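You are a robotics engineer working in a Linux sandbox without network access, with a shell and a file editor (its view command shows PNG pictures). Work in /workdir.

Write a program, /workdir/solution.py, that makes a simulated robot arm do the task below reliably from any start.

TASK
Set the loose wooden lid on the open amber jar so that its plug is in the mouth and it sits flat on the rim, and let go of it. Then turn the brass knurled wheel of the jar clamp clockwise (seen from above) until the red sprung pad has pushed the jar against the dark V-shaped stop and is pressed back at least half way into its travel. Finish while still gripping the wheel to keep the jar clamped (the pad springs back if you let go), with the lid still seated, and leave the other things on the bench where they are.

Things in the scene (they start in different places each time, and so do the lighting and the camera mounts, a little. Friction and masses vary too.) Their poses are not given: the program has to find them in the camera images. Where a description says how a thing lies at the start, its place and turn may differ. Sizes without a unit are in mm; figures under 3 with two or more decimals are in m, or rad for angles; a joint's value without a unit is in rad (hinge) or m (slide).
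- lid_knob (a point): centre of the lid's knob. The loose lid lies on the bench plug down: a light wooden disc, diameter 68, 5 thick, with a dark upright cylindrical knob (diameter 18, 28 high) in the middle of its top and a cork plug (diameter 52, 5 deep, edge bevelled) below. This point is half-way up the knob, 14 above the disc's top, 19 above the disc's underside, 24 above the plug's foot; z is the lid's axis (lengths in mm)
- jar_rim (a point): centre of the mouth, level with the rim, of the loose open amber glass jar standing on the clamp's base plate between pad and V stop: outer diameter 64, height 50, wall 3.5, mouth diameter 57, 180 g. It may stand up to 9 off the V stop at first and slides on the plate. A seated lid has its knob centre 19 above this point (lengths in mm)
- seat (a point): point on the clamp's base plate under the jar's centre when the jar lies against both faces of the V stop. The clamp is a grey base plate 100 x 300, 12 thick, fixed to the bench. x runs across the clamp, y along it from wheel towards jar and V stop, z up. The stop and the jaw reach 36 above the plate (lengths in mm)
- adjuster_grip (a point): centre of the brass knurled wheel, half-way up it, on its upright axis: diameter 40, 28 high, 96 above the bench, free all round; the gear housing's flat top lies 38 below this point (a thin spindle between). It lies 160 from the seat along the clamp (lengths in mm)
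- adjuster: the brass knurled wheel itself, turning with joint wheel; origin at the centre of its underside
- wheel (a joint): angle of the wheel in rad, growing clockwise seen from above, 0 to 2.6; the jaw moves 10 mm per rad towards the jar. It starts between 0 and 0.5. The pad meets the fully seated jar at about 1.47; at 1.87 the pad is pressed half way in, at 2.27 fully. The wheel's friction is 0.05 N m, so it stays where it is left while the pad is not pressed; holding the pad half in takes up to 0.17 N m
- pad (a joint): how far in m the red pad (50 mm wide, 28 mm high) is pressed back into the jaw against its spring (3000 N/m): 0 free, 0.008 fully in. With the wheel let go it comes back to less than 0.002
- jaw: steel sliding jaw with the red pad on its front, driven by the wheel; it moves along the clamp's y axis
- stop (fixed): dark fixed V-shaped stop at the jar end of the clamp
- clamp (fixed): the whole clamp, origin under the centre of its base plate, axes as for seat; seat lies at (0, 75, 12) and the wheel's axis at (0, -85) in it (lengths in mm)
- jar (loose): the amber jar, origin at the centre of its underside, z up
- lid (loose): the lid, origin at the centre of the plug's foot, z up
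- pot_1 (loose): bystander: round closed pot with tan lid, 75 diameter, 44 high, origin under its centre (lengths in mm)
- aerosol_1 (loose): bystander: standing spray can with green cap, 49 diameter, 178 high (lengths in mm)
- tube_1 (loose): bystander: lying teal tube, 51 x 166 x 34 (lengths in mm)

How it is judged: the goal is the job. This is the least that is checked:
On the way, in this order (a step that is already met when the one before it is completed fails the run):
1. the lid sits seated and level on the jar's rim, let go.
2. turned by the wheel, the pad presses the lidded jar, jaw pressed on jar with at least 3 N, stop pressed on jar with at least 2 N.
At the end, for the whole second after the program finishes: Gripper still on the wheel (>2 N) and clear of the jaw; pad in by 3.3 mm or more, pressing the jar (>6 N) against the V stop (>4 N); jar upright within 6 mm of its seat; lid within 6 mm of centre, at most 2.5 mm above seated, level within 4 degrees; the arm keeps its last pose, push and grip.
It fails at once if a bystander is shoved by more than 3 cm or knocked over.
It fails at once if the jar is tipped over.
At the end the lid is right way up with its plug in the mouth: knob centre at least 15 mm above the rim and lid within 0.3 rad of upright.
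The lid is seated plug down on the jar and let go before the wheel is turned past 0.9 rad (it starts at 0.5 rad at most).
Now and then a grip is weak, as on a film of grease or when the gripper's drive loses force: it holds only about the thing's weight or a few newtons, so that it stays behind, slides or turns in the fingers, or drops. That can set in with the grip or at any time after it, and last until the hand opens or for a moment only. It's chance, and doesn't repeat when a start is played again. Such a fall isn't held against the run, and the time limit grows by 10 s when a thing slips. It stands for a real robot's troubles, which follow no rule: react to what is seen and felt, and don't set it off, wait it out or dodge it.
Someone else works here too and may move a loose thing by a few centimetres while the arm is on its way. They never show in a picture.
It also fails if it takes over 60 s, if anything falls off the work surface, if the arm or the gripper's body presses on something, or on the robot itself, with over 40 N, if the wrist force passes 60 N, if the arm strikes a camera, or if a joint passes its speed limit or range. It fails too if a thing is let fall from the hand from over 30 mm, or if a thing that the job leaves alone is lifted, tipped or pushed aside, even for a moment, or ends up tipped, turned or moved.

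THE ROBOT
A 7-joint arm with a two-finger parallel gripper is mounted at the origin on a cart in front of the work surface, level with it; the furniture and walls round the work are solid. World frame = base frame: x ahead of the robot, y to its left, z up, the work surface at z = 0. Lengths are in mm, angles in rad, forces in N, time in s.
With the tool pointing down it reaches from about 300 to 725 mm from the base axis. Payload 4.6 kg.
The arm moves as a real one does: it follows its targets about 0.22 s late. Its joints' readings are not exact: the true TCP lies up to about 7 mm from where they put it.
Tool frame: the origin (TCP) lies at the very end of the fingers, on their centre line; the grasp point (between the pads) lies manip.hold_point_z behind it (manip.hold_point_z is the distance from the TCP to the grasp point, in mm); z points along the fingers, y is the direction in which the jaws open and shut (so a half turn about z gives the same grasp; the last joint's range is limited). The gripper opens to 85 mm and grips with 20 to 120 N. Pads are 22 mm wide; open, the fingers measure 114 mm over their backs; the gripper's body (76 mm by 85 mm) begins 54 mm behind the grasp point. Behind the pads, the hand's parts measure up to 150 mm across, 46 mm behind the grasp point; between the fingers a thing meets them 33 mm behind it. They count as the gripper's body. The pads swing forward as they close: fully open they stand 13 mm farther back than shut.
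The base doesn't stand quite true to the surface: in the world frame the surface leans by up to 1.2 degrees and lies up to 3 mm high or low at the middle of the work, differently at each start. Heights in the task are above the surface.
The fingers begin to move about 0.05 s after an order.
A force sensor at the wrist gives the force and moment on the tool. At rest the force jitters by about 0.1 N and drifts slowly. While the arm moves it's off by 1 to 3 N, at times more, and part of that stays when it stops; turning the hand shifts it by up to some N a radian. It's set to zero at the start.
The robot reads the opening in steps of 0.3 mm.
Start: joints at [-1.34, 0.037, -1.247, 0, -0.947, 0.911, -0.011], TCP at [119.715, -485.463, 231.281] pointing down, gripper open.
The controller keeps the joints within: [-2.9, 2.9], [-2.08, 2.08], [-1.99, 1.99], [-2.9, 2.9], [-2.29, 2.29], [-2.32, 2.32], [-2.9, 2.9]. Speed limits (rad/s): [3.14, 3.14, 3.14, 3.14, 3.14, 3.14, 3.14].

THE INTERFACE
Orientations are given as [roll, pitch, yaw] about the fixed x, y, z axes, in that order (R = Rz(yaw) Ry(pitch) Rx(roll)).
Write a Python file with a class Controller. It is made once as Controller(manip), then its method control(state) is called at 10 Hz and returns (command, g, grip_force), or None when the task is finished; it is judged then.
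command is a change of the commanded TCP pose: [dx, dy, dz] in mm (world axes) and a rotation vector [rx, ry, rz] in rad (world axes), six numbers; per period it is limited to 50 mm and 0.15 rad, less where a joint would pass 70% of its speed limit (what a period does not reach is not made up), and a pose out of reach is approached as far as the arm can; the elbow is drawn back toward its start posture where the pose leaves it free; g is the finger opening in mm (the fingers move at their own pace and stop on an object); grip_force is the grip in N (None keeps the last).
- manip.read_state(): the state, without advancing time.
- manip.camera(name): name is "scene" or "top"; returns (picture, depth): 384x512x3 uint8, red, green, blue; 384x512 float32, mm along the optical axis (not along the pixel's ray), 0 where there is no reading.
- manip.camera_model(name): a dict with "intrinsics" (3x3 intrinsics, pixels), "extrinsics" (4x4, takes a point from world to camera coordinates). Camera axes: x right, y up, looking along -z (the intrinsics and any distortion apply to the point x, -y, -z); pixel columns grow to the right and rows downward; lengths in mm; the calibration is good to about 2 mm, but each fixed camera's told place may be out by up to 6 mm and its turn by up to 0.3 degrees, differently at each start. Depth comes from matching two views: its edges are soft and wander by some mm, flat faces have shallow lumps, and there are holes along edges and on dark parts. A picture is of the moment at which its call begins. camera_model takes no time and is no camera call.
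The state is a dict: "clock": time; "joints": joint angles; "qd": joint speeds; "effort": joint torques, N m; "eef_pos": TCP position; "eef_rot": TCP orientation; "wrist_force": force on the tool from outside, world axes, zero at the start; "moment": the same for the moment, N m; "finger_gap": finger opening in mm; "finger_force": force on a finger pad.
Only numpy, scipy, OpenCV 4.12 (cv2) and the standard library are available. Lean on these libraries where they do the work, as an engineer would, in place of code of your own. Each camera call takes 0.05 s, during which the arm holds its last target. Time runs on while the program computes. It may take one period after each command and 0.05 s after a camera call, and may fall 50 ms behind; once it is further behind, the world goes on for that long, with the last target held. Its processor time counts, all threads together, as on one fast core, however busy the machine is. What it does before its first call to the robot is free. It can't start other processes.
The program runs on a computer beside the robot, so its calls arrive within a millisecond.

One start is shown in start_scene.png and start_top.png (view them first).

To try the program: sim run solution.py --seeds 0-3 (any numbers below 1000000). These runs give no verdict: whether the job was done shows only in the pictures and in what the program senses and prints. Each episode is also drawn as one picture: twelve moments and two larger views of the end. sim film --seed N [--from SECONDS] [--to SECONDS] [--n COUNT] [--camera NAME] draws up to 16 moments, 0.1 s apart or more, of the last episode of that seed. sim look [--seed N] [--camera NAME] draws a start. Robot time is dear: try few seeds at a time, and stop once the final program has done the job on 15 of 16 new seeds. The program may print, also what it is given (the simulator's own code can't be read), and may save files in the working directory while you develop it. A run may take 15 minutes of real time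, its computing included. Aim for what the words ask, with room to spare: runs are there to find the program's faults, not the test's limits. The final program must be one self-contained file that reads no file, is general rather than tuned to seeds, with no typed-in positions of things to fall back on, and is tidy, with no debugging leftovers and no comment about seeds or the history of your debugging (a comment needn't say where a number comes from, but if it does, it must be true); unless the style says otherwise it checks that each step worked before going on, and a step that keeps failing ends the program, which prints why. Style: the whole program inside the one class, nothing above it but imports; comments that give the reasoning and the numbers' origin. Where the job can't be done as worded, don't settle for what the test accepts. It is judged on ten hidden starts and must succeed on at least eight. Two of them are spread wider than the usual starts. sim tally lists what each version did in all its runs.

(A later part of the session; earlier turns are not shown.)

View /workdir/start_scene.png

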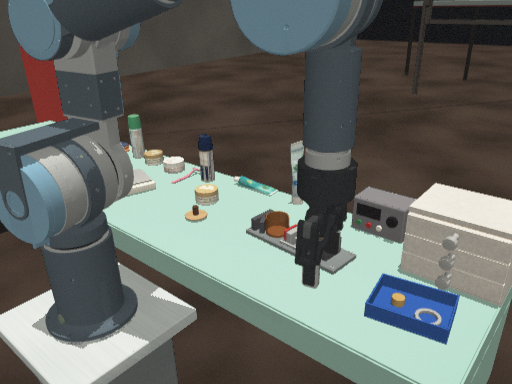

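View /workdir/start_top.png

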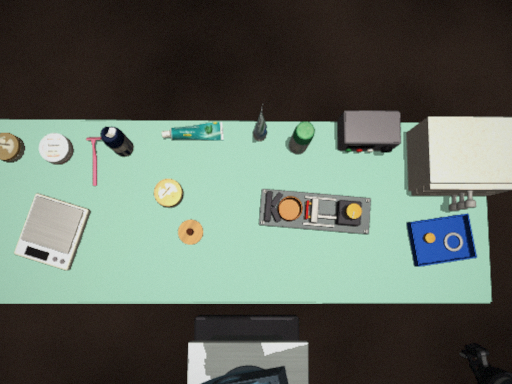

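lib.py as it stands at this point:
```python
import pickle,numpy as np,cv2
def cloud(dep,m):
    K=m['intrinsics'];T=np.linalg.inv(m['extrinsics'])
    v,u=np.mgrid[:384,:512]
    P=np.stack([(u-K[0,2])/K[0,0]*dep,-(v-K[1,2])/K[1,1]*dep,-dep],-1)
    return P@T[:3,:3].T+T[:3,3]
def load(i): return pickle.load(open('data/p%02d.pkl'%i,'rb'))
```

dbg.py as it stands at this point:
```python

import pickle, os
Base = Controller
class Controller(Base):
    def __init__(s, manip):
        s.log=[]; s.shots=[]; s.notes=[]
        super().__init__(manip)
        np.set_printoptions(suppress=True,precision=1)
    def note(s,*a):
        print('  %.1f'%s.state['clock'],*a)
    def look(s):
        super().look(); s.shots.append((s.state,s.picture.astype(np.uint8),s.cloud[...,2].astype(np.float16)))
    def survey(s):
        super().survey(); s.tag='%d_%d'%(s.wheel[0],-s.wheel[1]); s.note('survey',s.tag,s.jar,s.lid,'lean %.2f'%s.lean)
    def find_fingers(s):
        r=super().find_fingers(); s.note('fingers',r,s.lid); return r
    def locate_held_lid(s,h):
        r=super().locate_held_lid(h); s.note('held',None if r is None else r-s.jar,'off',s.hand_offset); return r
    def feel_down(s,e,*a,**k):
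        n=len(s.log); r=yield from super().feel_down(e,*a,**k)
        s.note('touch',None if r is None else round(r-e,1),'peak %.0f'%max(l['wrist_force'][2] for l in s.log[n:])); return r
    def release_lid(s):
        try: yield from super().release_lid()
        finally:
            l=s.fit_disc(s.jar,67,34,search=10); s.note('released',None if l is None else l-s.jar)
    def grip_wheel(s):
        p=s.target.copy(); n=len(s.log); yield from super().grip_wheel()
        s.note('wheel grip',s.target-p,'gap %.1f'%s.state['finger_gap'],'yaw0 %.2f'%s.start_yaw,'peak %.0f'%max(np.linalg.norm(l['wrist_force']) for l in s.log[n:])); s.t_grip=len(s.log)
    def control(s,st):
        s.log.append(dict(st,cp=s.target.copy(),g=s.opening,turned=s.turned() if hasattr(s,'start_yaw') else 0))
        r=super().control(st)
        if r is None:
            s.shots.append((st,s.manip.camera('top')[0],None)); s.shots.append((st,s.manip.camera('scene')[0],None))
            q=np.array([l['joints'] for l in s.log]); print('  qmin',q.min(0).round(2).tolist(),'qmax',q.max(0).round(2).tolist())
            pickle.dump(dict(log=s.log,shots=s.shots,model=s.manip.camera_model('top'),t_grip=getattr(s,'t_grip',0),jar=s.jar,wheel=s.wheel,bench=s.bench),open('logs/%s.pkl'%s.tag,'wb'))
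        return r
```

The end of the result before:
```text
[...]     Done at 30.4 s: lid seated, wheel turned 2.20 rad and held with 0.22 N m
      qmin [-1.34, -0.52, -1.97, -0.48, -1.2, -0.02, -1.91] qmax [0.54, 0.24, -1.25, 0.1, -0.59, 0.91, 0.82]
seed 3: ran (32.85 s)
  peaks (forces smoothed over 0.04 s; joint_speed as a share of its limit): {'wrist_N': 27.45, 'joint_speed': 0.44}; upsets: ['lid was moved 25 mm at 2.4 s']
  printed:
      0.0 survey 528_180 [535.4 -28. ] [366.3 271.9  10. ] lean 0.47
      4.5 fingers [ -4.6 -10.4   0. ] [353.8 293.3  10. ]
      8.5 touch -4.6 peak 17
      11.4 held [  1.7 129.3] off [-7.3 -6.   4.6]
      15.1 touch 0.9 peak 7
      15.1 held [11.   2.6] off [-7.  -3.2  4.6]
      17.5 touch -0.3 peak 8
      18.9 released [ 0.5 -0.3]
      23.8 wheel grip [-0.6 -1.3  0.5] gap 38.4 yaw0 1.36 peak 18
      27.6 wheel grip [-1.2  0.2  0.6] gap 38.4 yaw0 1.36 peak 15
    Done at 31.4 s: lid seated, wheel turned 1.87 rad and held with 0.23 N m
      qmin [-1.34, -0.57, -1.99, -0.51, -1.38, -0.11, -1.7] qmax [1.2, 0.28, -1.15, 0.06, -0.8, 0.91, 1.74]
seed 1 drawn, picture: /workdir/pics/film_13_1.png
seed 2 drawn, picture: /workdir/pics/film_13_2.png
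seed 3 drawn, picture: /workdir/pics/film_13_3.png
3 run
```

```bash
cd /workdir; cat > plot.py <<'E'
from lib import *
import sys
np.set_printoptions(suppress=True,linewidth=200,precision=2)
d=pickle.load(open('logs/%s.pkl'%sys.argv[1],'rb'));a,b=map(float,sys.argv[2:4])
for l in d['log']:
    if a<l['clock']<b: print('%.2f'%l['clock'],l['cp'],l['eef_pos']-l['cp'],l['wrist_force'],l['moment']*10,'g %.1f %.1f %.0f'%(l['g'],l['finger_gap'],l['finger_force']),'%.2f'%l['turned'])
E
python3 plot.py 509_152 13.9 17.5; echo; python3 plot.py 509_152 32 38; echo;  python3 plot.py 498_133 25 31
cat > shots.py <<'E'
from lib import *
import sys
t=[]
for tag in sys.argv[1:]:
  d=pickle.load(open('logs/%s.pkl'%tag,'rb'));mt=d['model']
  for st,im,_ in d['shots'][1:-1]:
    q=mt['extrinsics']@np.r_[st['eef_pos'],1];K=mt['intrinsics'];u=K[0,2]+K[0,0]*q[0]/-q[2];v=K[1,2]-K[0,0]*q[1]/-q[2]
    im=cv2.copyMakeBorder(im,50,50,50,50,0);u+=50;v+=50
    c=cv2.resize(im[int(v)-40:int(v)+35,int(u)-38:int(u)+37,::-1],None,fx=4,fy=4,interpolation=cv2.INTER_CUBIC)
    cv2.putText(c,'%s %.1f'%(tag,st['clock']),(3,15),0,.5,(0,0,255));t.append(c)
while len(t)%5:t.append(t[0]*0)
cv2.imwrite('a.png',np.vstack([np.hstack(t[i:i+5]) for i in range(0,len(t),5)]))
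E
python3 shots.py 509_152 498_133 528_180
```

View /workdir/a.png

View /workdir/pics/film_13_1.png

```text
13.95 [535.34  -6.64  81.61] [ 0.42 -0.22  2.65] [-0.24  3.75  0.46] [-0.08  2.68  0.61] g 0.0 17.6 6 0.00
14.05 [535.34  -6.64  80.61] [ 0.29 -0.22  2.53] [0.03 3.64 0.59] [-0.01  2.79  0.6 ] g 0.0 17.6 6 0.00
14.15 [535.34  -6.64  79.61] [ 0.17 -0.2   2.44] [0.17 3.67 0.58] [-0.09  2.85  0.53] g 0.0 17.6 6 0.00
14.25 [535.34  -6.64  78.61] [ 0.13 -0.2   2.42] [-0.13  3.65  0.98] [0.01 2.78 0.8 ] g 0.0 17.6 6 0.00
14.35 [535.34  -6.64  77.61] [ 0.09 -0.2   2.39] [-0.28  3.59  1.13] [-0.13  2.63  0.73] g 0.0 17.6 6 0.00
14.45 [535.34  -6.64  76.61] [ 0.13 -0.2   2.45] [-1.02  3.75  1.82] [-0.22  2.67  0.47] g 0.0 17.6 7 0.00
14.55 [535.34  -6.64  75.61] [ 0.2  -0.23  2.54] [-0.73  3.23  2.57] [-0.7   2.11  0.37] g 0.0 17.6 7 0.00
14.65 [535.34  -6.64  74.61] [ 0.35 -0.27  2.7 ] [-1.2   2.7   6.26] [-0.21  0.94  0.35] g 0.0 17.9 7 0.00
14.75 [535.34  -6.64  78.31] [ 0.71 -0.29 -1.52] [-1.45  3.    9.25] [ 0.32 -0.34  0.47] g 0.0 17.9 7 0.00
14.85 [535.34  -6.64  78.31] [ 0.39 -0.28 -1.66] [-1.02  2.65  9.29] [-0.93 -1.51  0.02] g 0.0 18.2 6 0.00
14.95 [535.34  -6.64  78.31] [ 0.13 -0.26 -1.39] [-0.59  2.74  5.8 ] [-0.79  0.07  0.21] g 0.0 18.2 4 0.00
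15.10 [535.34  -6.64  79.81] [-0.28 -0.22 -2.46] [-0.22  3.21  3.31] [0.48 1.26 0.72] g 0.0 17.9 4 0.00
15.20 [532.6   -7.27  79.81] [ 2.28  0.45 -1.72] [0.12 3.4  0.62] [-0.01  2.26  0.63] g 0.0 17.6 6 0.00
15.30 [527.5   -8.43  79.81] [ 6.26  1.38 -0.73] [-0.52  4.   -0.16] [-0.01  3.03  0.6 ] g 0.0 17.6 6 0.00
15.40 [524.76  -9.06  79.81] [7.   1.34 0.45] [0.51 3.65 0.7 ] [0.1  2.65 0.53] g 0.0 17.6 6 0.00
15.50 [524.76  -9.06  79.81] [3.56 0.67 0.37] [0.05 3.58 0.27] [-0.15  2.81  0.53] g 0.0 17.6 6 0.00
15.60 [524.76  -9.06  79.81] [1.47 0.21 0.3 ] [-0.27  3.47  0.3 ] [0.02 2.94 0.59] g 0.0 17.6 6 0.00
15.70 [524.76  -9.06  79.81] [ 0.78 -0.05  0.39] [0.27 3.41 0.4 ] [0.15 2.04 0.74] g 0.0 17.6 6 0.00
15.80 [524.76  -9.06  79.11] [ 0.43 -0.14  1.07] [0.4  3.76 0.64] [0.15 1.93 0.7 ] g 0.0 17.6 6 0.00
15.90 [524.76  -9.06  78.41] [ 0.28 -0.17  1.53] [0.4  3.81 0.8 ] [0.29 1.95 0.53] g 0.0 17.6 6 0.00
16.00 [524.76  -9.06  77.71] [ 0.29 -0.18  2.  ] [0.14 3.73 1.17] [0.35 1.85 0.82] g 0.0 17.6 6 0.00
16.10 [524.76  -9.06  77.01] [ 0.29 -0.18  2.14] [-0.08  3.83  1.58] [0.2  1.98 0.85] g 0.0 17.6 6 0.00
16.20 [524.76  -9.06  76.31] [ 0.17 -0.19  1.99] [-0.46  4.03  1.51] [0.23 2.14 0.89] g 0.0 17.6 7 0.00
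16.30 [524.76  -9.06  75.61] [ 0.11 -0.19  1.88] [-0.14  4.23  1.55] [0.17 2.08 0.88] g 0.0 17.6 7 0.00
16.40 [524.76  -9.06  74.91] [ 0.07 -0.19  1.81] [0.   3.94 1.59] [0.28 2.18 0.76] g 0.0 17.6 7 0.00
16.50 [524.76  -9.06  74.21] [ 0.06 -0.19  1.78] [-0.18  3.88  1.62] [0.31 2.09 0.78] g 0.0 17.6 7 0.00
16.60 [524.76  -9.06  73.51] [ 0.04 -0.2   1.74] [-0.2   4.05  1.6 ] [0.37 1.99 0.91] g 0.0 17.6 7 0.00
16.70 [524.76  -9.06  72.81] [ 0.14 -0.18  1.84] [-0.7   4.45  3.88] [0.44 1.09 1.01] g 0.0 17.6 7 0.00
16.80 [524.76  -9.06  74.95] [ 0.46 -0.17 -0.63] [-0.55  4.84  6.88] [ 1.14 -0.97  1.52] g 0.0 17.9 7 0.00
16.90 [524.76  -9.06  74.95] [ 0.34 -0.15 -0.75] [0.82 4.56 8.64] [ 0.73 -4.    1.24] g 0.0 17.9 7 0.00
17.00 [524.76  -9.06  74.95] [ 0.11 -0.13 -0.71] [0.49 4.23 7.24] [ 0.14 -2.68  0.9 ] g 0.0 17.9 6 0.00
17.10 [524.76  -9.06  79.76] [-0.01 -0.13 -5.41] [0.16 4.03 4.81] [-0.23 -0.81  0.82] g 0.0 17.9 5 0.00
17.20 [524.76  -9.06  90.35] [ -0.72  -0.09 -14.72] [-0.13  3.61 -0.13] [-0.45  2.74  0.54] g 0.0 17.9 2 0.00
17.30 [524.76  -9.06 100.93] [ -0.71  -0.03 -19.62] [-0.05  3.54 -0.24] [-0.08  2.9   0.63] g 0.0 17.6 6 0.00
17.40 [524.76  -9.06 105.74] [ -0.22   0.03 -15.61] [-0.13  3.14  0.04] [-0.11  2.95  0.65] g 0.0 16.0 49 0.00

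32.05 [ 520.21 -161.69   82.  ] [ 0.05 -0.    0.21] [-2.46  5.22 -0.1 ] [ 0.31 -0.15  1.  ] g 52.0 52.1 0 0.35
32.15 [ 520.21 -161.69   82.  ] [ 0.06 -0.    0.21] [-2.52  5.16 -0.19] [ 0.31 -0.08  0.82] g 52.0 52.1 0 0.24
32.25 [ 520.21 -161.69   82.  ] [0.07 0.   0.22] [-3.35  5.01  0.24] [ 0.34 -0.12  0.73] g 52.0 52.1 0 0.15
32.35 [ 520.21 -161.69   82.  ] [0.06 0.01 0.22] [-3.13  5.38  0.44] [ 0.46 -0.12  0.72] g 52.0 52.1 0 0.08
32.45 [ 520.21 -161.69   82.  ] [ 0.06 -0.02  0.21] [-3.12  5.48  0.05] [ 0.46 -0.1   0.75] g 52.0 52.1 0 0.04
32.55 [ 520.21 -161.69   82.  ] [ 0.05 -0.1   0.23] [-3.18  5.22  0.27] [ 0.42 -0.11  0.72] g 52.0 52.1 0 0.02
32.65 [ 520.21 -161.69   82.  ] [ 0.03 -0.16  0.23] [-2.99  5.09  0.2 ] [ 0.26 -0.12  0.71] g 50.5 50.5 0 0.01
32.75 [ 520.21 -161.69   82.  ] [ 0.02 -0.19  0.23] [-3.24  5.    0.23] [ 0.46 -0.04  0.84] g 49.0 49.1 0 0.00
32.85 [ 520.21 -161.69   82.  ] [ 0.01 -0.21  0.24] [-3.11  5.07  0.33] [ 0.34 -0.14  0.85] g 47.5 47.5 0 0.00
32.95 [ 520.21 -161.69   82.  ] [-0.03 -0.22  0.23] [-4.32  5.18  1.54] [0.17 2.04 0.8 ] g 46.0 46.2 1 0.00
33.05 [ 520.21 -161.69   82.  ] [-0.66 -0.16  0.35] [-8.58  3.18  6.35] [-3.02 10.47  1.3 ] g 44.5 44.6 3 0.00
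33.15 [ 517.91 -161.72   82.04] [ 1.56 -0.14  0.32] [-6.    4.25  3.61] [-1.16  5.77  0.95] g 44.6 44.6 2 0.00
33.25 [ 517.88 -161.74   82.08] [-0.59  0.04  0.5 ] [-30.67   0.93  48.71] [-7.12 45.33  1.63] g 0.0 39.2 36 0.00
33.35 [ 517.53 -161.79   82.69] [-0.33 -0.01  0.27] [-13.11   7.79  15.34] [ 5.36 20.71  0.85] g 0.0 38.7 71 0.00
33.45 [ 517.41 -161.76   82.88] [-0.23 -0.04  0.13] [-9.14  7.58  9.59] [ 4.9  14.82  0.61] g 0.0 38.7 70 0.00
33.55 [ 517.34 -161.73   82.99] [-0.18 -0.07  0.04] [-6.34  7.33  4.57] [3.83 9.53 0.49] g 0.0 38.7 70 0.00
33.65 [ 517.3  -161.7    83.05] [-0.14 -0.11  0.  ] [-6.08  7.13  2.69] [3.77 9.14 0.47] g 0.0 38.7 70 -0.00
33.75 [ 517.26 -161.68   83.08] [-0.1  -0.13 -0.02] [-6.21  7.18  1.21] [3.87 9.48 0.64] g 0.0 38.7 70 -0.00
33.85 [ 517.22 -161.66   83.09] [-0.07 -0.15 -0.02] [-5.22  6.83 -0.19] [3.69 8.7  0.55] g 0.0 38.7 70 -0.00
33.95 [ 517.19 -161.64   83.08] [-0.04 -0.17 -0.  ] [-5.12  6.54 -1.63] [3.43 7.79 1.22] g 0.0 38.7 70 -0.00
34.05 [ 517.17 -161.63   83.06] [-0.02 -0.18  0.02] [-4.61  6.42 -3.04] [3.34 6.25 1.14] g 0.0 38.7 70 0.01
34.15 [ 517.15 -161.62   83.02] [ 0.02 -0.17  0.07] [-3.64  6.44 -3.7 ] [3.1  4.18 1.33] g 0.0 38.7 70 0.03
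34.25 [ 517.14 -161.61   82.97] [ 0.04 -0.19  0.12] [-3.13  6.08 -3.25] [3.   2.2  1.36] g 0.0 38.7 70 0.07
34.35 [ 517.14 -161.6    82.93] [ 0.08 -0.18  0.16] [-1.8   5.63 -3.9 ] [3.13 0.36 1.42] g 0.0 38.7 71 0.13
34.45 [ 517.14 -161.6    82.88] [ 0.1  -0.19  0.21] [-0.91  6.34 -3.66] [ 2.97 -1.44  1.42] g 0.0 38.7 71 0.20
34.55 [ 517.16 -161.59   82.83] [ 0.12 -0.2   0.26] [-0.12  6.18 -3.25] [ 3.01 -3.05  1.54] g 0.0 38.7 71 0.27
34.65 [ 517.19 -161.58   82.78] [ 0.14 -0.22  0.31] [-0.42  5.9  -2.44] [ 3.21 -3.17  1.54] g 0.0 38.7 71 0.35
34.75 [ 517.21 -161.57   82.75] [ 0.14 -0.23  0.33] [-0.66  5.67 -2.4 ] [ 3.38 -3.3   1.48] g 0.0 38.7 71 0.43
34.85 [ 517.22 -161.56   82.72] [ 0.17 -0.26  0.36] [-0.78  5.83 -1.97] [ 3.66 -3.1   1.51] g 0.0 38.7 71 0.51
34.95 [ 517.23 -161.55   82.69] [ 0.18 -0.27  0.38] [-0.43  5.63 -1.28] [ 3.7  -3.    1.51] g 0.0 38.7 71 0.59
35.05 [ 517.24 -161.54   82.67] [ 0.2  -0.29  0.4 ] [-0.05  5.48 -1.2 ] [ 3.5  -2.94  1.51] g 0.0 38.7 71 0.67
35.15 [ 517.26 -161.53   82.66] [ 0.21 -0.32  0.41] [-0.03  4.77 -0.67] [ 3.38 -2.83  1.48] g 0.0 38.7 71 0.75
35.25 [ 517.27 -161.53   82.65] [ 0.23 -0.32  0.43] [-0.47  4.51 -0.67] [ 2.99 -2.6   1.58] g 0.0 38.7 71 0.83
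35.35 [ 517.27 -161.53   82.64] [ 0.25 -0.32  0.43] [-0.16  4.53 -0.39] [ 2.66 -2.45  1.41] g 0.0 38.7 71 0.91
35.45 [ 517.27 -161.53   82.63] [ 0.27 -0.35  0.44] [-0.31  4.46  0.64] [ 2.3  -2.33  1.59] g 0.0 38.7 71 0.99
35.55 [ 517.27 -161.53   82.63] [ 0.3  -0.36  0.43] [-0.05  3.12 -0.1 ] [ 1.65 -2.19  1.68] g 0.0 38.7 71 1.07
35.65 [ 517.27 -161.55   82.63] [ 0.33 -0.35  0.44] [-0.27  2.15  0.07] [ 1.19 -2.33  1.83] g 0.0 38.7 71 1.15
35.75 [ 517.27 -161.57   82.63] [ 0.34 -0.34  0.43] [-0.   1.6  0.1] [ 0.71 -2.39  2.08] g 0.0 38.7 71 1.23
35.85 [ 517.27 -161.61   82.63] [ 0.36 -0.31  0.43] [-0.24  1.44 -0.28] [ 0.18 -2.48  2.21] g 0.0 38.7 71 1.31
35.95 [ 517.26 -161.64   82.62] [ 0.39 -0.29  0.43] [-1.02  0.17  0.72] [-0.25 -2.51  2.39] g 0.0 38.7 71 1.39
36.05 [ 517.23 -161.69   82.63] [ 0.43 -0.26  0.43] [-0.62  0.64 -0.15] [ 0.94 -2.99  2.48] g 0.0 38.7 71 1.46
36.15 [ 517.22 -161.73   82.63] [ 0.46 -0.23  0.43] [-0.63  0.94 -0.4 ] [ 1.91 -3.42  2.58] g 0.0 38.7 71 1.52
36.25 [ 517.19 -161.77   82.62] [ 0.48 -0.21  0.44] [-0.74  1.12 -0.07] [ 3.02 -3.99  2.54] g 0.0 38.7 71 1.57
36.35 [ 517.17 -161.8    82.62] [ 0.51 -0.18  0.44] [-0.42  0.93  0.29] [ 3.71 -4.34  2.72] g 0.0 38.7 71 1.61
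36.45 [ 517.15 -161.84   82.62] [ 0.56 -0.16  0.43] [-1.82  1.08  2.46] [ 4.16 -2.4   2.64] g 0.0 38.7 71 1.64
36.55 [ 517.11 -161.87   82.65] [ 0.6  -0.12  0.4 ] [-1.15  0.97  2.14] [ 3.68 -3.72  2.72] g 0.0 38.7 71 1.67
36.65 [ 517.08 -161.9    82.68] [ 0.6  -0.09  0.37] [0.04 1.61 2.26] [ 5.2  -5.95  2.68] g 0.0 38.7 71 1.69
36.75 [ 517.06 -161.93   82.7 ] [ 0.61 -0.08  0.34] [1.3  1.86 2.2 ] [ 6.31 -8.38  2.81] g 0.0 38.7 71 1.71
36.85 [ 517.06 -161.95   82.73] [ 0.61 -0.07  0.32] [2.61 2.64 1.43] [  7.58 -10.84   2.61] g 0.0 38.4 71 1.73
36.95 [ 517.08 -161.97   82.74] [ 0.58 -0.06  0.31] [3.73 2.79 1.03] [  8.8  -13.21   2.7 ] g 0.0 38.4 71 1.74
37.05 [ 517.11 -161.98   82.76] [ 0.54 -0.07  0.3 ] [4.75 3.5  0.39] [ 10.05 -15.7    2.62] g 0.0 38.4 71 1.75
37.15 [ 517.15 -161.98   82.76] [ 0.49 -0.07  0.3 ] [ 6.35  4.17 -0.76] [ 11.24 -17.9    2.56] g 0.0 38.4 71 1.77
37.25 [ 517.21 -161.97   82.75] [ 0.43 -0.08  0.32] [ 6.68  4.6  -1.53] [ 11.96 -18.93   2.61] g 0.0 38.4 71 1.78
37.35 [ 517.27 -161.96   82.73] [ 0.36 -0.09  0.34] [ 6.78  4.37 -2.34] [ 12.05 -19.15   2.59] g 0.0 38.4 71 1.78
37.45 [ 517.33 -161.95   82.7 ] [ 0.29 -0.11  0.39] [ 6.55  4.35 -3.34] [ 11.91 -18.98   2.47] g 0.0 38.4 71 1.78
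37.55 [ 517.4  -161.94   82.65] [ 0.23 -0.11  0.43] [ 6.51  4.49 -4.13] [ 11.92 -19.12   2.49] g 0.0 38.4 71 1.78

25.05 [ 498.79 -136.26   80.89] [0.05 0.03 0.18] [-1.89  0.84  0.2 ] [-0.04 -0.28  0.12] g 46.0 45.9 0 0.00
25.15 [ 498.79 -136.26   80.89] [0.07 0.07 0.18] [-1.92  1.18 -0.02] [-0.07 -0.16  0.17] g 44.5 44.6 0 -0.00
25.25 [ 498.79 -136.26   80.89] [0.05 0.03 0.17] [-1.99  0.97  0.04] [-0.19 -0.31  0.2 ] g 43.0 43.0 0 -0.00
25.35 [ 498.79 -136.26   80.89] [-0.33  0.01  0.2 ] [-5.03 -0.4   2.36] [-2.36  5.07  0.55] g 41.5 41.7 1 -0.00
25.45 [ 497.96 -136.3    80.88] [0.51 0.01 0.2 ] [-4.03  1.15  2.18] [0.03 3.85 0.19] g 41.7 41.7 1 -0.00
25.55 [ 497.93 -136.3    80.9 ] [-0.3  -0.01  0.62] [-8.37 -0.3  10.51] [-1.71 12.5   0.85] g 0.0 38.4 69 -0.00
25.65 [ 497.85 -136.31   81.03] [-0.24 -0.01  0.49] [-5.58  0.96  8.98] [-0.22  8.22  0.8 ] g 0.0 38.4 70 0.00
25.75 [ 497.8  -136.31   81.14] [-0.21 -0.03  0.4 ] [-4.34  1.05  7.38] [0.13 5.93 0.35] g 0.0 38.4 70 0.00
25.85 [ 497.77 -136.3    81.23] [-0.19 -0.03  0.32] [-3.31  1.3   5.75] [0.28 4.7  0.35] g 0.0 38.4 70 0.00
25.95 [ 497.75 -136.3    81.3 ] [-0.17 -0.04  0.26] [-2.91  1.52  4.41] [0.51 4.4  0.34] g 0.0 38.4 70 -0.00
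26.05 [ 497.74 -136.29   81.36] [-0.15 -0.05  0.2 ] [-2.99  1.72  5.25] [1.17 4.95 0.49] g 0.0 38.4 70 -0.00
26.15 [ 497.72 -136.28   81.42] [-0.13 -0.06  0.14] [-3.48  1.96  5.12] [1.62 5.75 0.43] g 0.0 38.4 70 -0.00
26.25 [ 497.7  -136.27   81.48] [-0.1  -0.08  0.08] [-4.18  2.    4.99] [1.83 6.35 0.74] g 0.0 38.4 70 -0.00
26.35 [ 497.67 -136.26   81.54] [-0.06 -0.09  0.02] [-4.36  2.5   4.8 ] [2.79 7.21 0.92] g 0.0 38.4 70 0.01
26.45 [ 497.64 -136.24   81.6 ] [-0.01 -0.11 -0.03] [-4.41  2.71  4.03] [3.75 6.52 0.83] g 0.0 38.4 70 0.03
26.55 [ 497.6  -136.22   81.64] [ 0.06 -0.13 -0.07] [-4.22  2.46  2.97] [3.19 5.97 0.88] g 0.0 38.4 70 0.07
26.65 [ 497.57 -136.2    81.68] [ 0.12 -0.14 -0.1 ] [-3.68  2.67  2.51] [3.24 4.7  0.81] g 0.0 38.4 70 0.13
26.75 [ 497.55 -136.18   81.71] [ 0.18 -0.16 -0.12] [-3.4   2.4   1.82] [3.35 3.66 0.91] g 0.0 38.4 70 0.20
26.85 [ 497.52 -136.16   81.73] [ 0.23 -0.19 -0.14] [-2.51  2.53  0.32] [3.58 1.62 0.73] g 0.0 38.4 70 0.27
26.95 [ 497.51 -136.15   81.73] [ 0.28 -0.21 -0.12] [-2.84  1.96 -0.42] [2.32 1.04 0.84] g 0.0 38.4 70 0.35
27.05 [ 497.49 -136.13   81.72] [ 0.33 -0.22 -0.12] [-2.04  2.66 -0.89] [2.21 0.17 0.87] g 0.0 38.4 70 0.43
27.15 [ 497.48 -136.11   81.7 ] [ 0.37 -0.25 -0.11] [-1.56  2.19 -1.3 ] [ 1.81 -0.77  0.73] g 0.0 38.4 70 0.51
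27.25 [ 497.48 -136.1    81.69] [ 0.41 -0.29 -0.08] [-1.15  1.96 -1.61] [ 1.18 -1.26  0.83] g 0.0 38.4 70 0.59
27.35 [ 497.48 -136.09   81.66] [ 0.44 -0.3  -0.06] [-1.67  1.66 -1.53] [ 0.28 -1.49  0.77] g 0.0 38.4 70 0.67
27.45 [ 497.47 -136.09   81.64] [ 0.47 -0.33 -0.04] [-2.07  0.96 -1.58] [-0.64 -1.67  0.64] g 0.0 38.4 70 0.75
27.55 [ 497.46 -136.09   81.62] [ 0.51 -0.34 -0.01] [-1.82  0.01 -0.9 ] [-1.95 -1.46  0.86] g 0.0 38.4 70 0.83
27.65 [ 497.44 -136.1    81.61] [ 0.56 -0.34  0.  ] [-2.07 -0.93 -0.98] [-3.24 -1.18  0.72] g 0.0 38.4 70 0.91
27.75 [ 497.43 -136.13   81.59] [ 0.59 -0.32  0.01] [-1.7  -0.8  -0.71] [-4.66 -1.17  0.76] g 0.0 38.4 70 0.99
27.85 [ 497.42 -136.15   81.58] [ 0.62 -0.32  0.02] [-2.07 -1.86 -0.73] [-4.64 -1.33  0.73] g 0.0 38.4 70 1.07
27.95 [ 497.4  -136.19   81.57] [ 0.66 -0.31  0.04] [-1.31 -1.21 -0.63] [-4.66 -1.44  0.68] g 0.0 38.4 70 1.15
28.05 [ 497.39 -136.22   81.56] [ 0.68 -0.3   0.05] [-1.6  -2.55 -0.88] [-4.71 -1.67  0.82] g 0.0 38.4 70 1.23
28.15 [ 497.38 -136.27   81.55] [ 0.7  -0.29  0.05] [-1.42 -2.33 -0.71] [-4.8  -1.95  0.75] g 0.0 38.4 70 1.31
28.25 [ 497.36 -136.32   81.53] [ 0.73 -0.26  0.06] [-0.13 -2.37 -0.7 ] [-4.59 -2.1   0.83] g 0.0 38.4 70 1.39
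28.35 [ 497.37 -136.36   81.52] [ 0.74 -0.24  0.08] [-0.93 -2.26  0.33] [-4.48 -2.38  0.87] g 0.0 38.4 70 1.47
28.45 [ 497.36 -136.41   81.53] [ 0.75 -0.23  0.07] [-0.58 -1.58 -0.4 ] [-4.18 -2.57  0.97] g 0.0 38.4 70 1.55
28.55 [ 497.35 -136.44   81.52] [ 0.76 -0.22  0.07] [-0.95 -1.78  0.12] [-4.03 -2.78  1.19] g 0.0 38.4 70 1.63
28.65 [ 497.34 -136.48   81.52] [ 0.78 -0.2   0.08] [-0.51 -2.4  -0.33] [-3.97 -2.99  1.35] g 0.0 38.4 70 1.71
28.75 [ 497.34 -136.53   81.51] [ 0.79 -0.18  0.09] [-0.75 -1.86 -0.24] [-3.69 -3.34  1.33] g 0.0 38.4 70 1.79
28.85 [ 497.33 -136.57   81.51] [ 0.79 -0.16  0.08] [-0.9  -1.87  0.09] [-3.24 -3.58  1.5 ] g 0.0 38.4 70 1.86
28.95 [ 497.32 -136.61   81.51] [ 0.81 -0.15  0.09] [-1.05 -2.07 -0.01] [-2.74 -3.96  1.65] g 0.0 38.4 70 1.92
29.05 [ 497.3  -136.65   81.51] [ 0.82 -0.12  0.09] [-0.56 -2.29  0.14] [-2.25 -4.24  1.75] g 0.0 38.4 70 1.98
29.15 [ 497.29 -136.7    81.51] [ 0.83 -0.09  0.09] [-0.78 -1.5   0.13] [-1.61 -4.66  1.86] g 0.0 38.4 70 2.03
29.25 [ 497.28 -136.73   81.51] [ 0.83 -0.06  0.1 ] [ 0.48 -2.08 -1.55] [-2.41 -7.57  1.81] g 0.0 38.4 70 2.06
29.35 [ 497.28 -136.78   81.48] [ 0.8  -0.02  0.13] [ 2.1  -2.5  -3.36] [ -3.42 -10.75   1.68] g 0.0 38.4 70 2.09
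29.45 [ 497.31 -136.83   81.44] [0.76 0.02 0.19] [ 4.49 -1.5  -5.02] [ -1.24 -14.71   1.76] g 0.0 38.4 71 2.11
29.55 [ 497.36 -136.86   81.38] [0.69 0.04 0.26] [ 5.58 -0.83 -6.24] [  0.08 -16.85   1.75] g 0.0 38.4 71 2.13
29.65 [ 497.43 -136.89   81.3 ] [0.63 0.06 0.35] [ 5.07 -1.41 -6.64] [ -0.48 -16.51   1.78] g 0.0 38.4 71 2.15
29.75 [ 497.49 -136.93   81.21] [0.57 0.1  0.43] [ 4.36 -1.18 -6.82] [ -0.6  -15.93   1.85] g 0.0 38.4 71 2.16
29.85 [ 497.54 -136.96   81.13] [0.52 0.12 0.52] [ 4.88 -0.08 -7.91] [  1.34 -16.76   1.76] g 0.0 38.4 71 2.18
29.95 [ 497.59 -136.98   81.03] [0.46 0.13 0.62] [ 4.58 -0.39 -8.63] [  1.12 -16.84   1.78] g 0.0 38.4 71 2.19
30.05 [ 497.65 -137.     80.92] [0.4  0.14 0.7 ] [ 5.18  0.75 -3.28] [  3.59 -17.25   1.72] g 0.0 38.4 71 2.19
30.15 [ 497.71 -137.01   80.87] [0.34 0.14 0.7 ] [4.88 1.92 3.43] [  5.83 -17.01   1.78] g 0.0 38.4 72 2.20
30.25 [ 497.76 -137.     80.91] [0.29 0.13 0.64] [4.31 2.5  8.27] [  6.82 -16.32   1.98] g 0.0 38.4 73 2.20
30.35 [ 497.81 -136.99   81.02] [0.24 0.11 0.53] [4.01 2.46 8.56] [  7.14 -15.66   1.85] g 0.0 38.4 73 2.20
```

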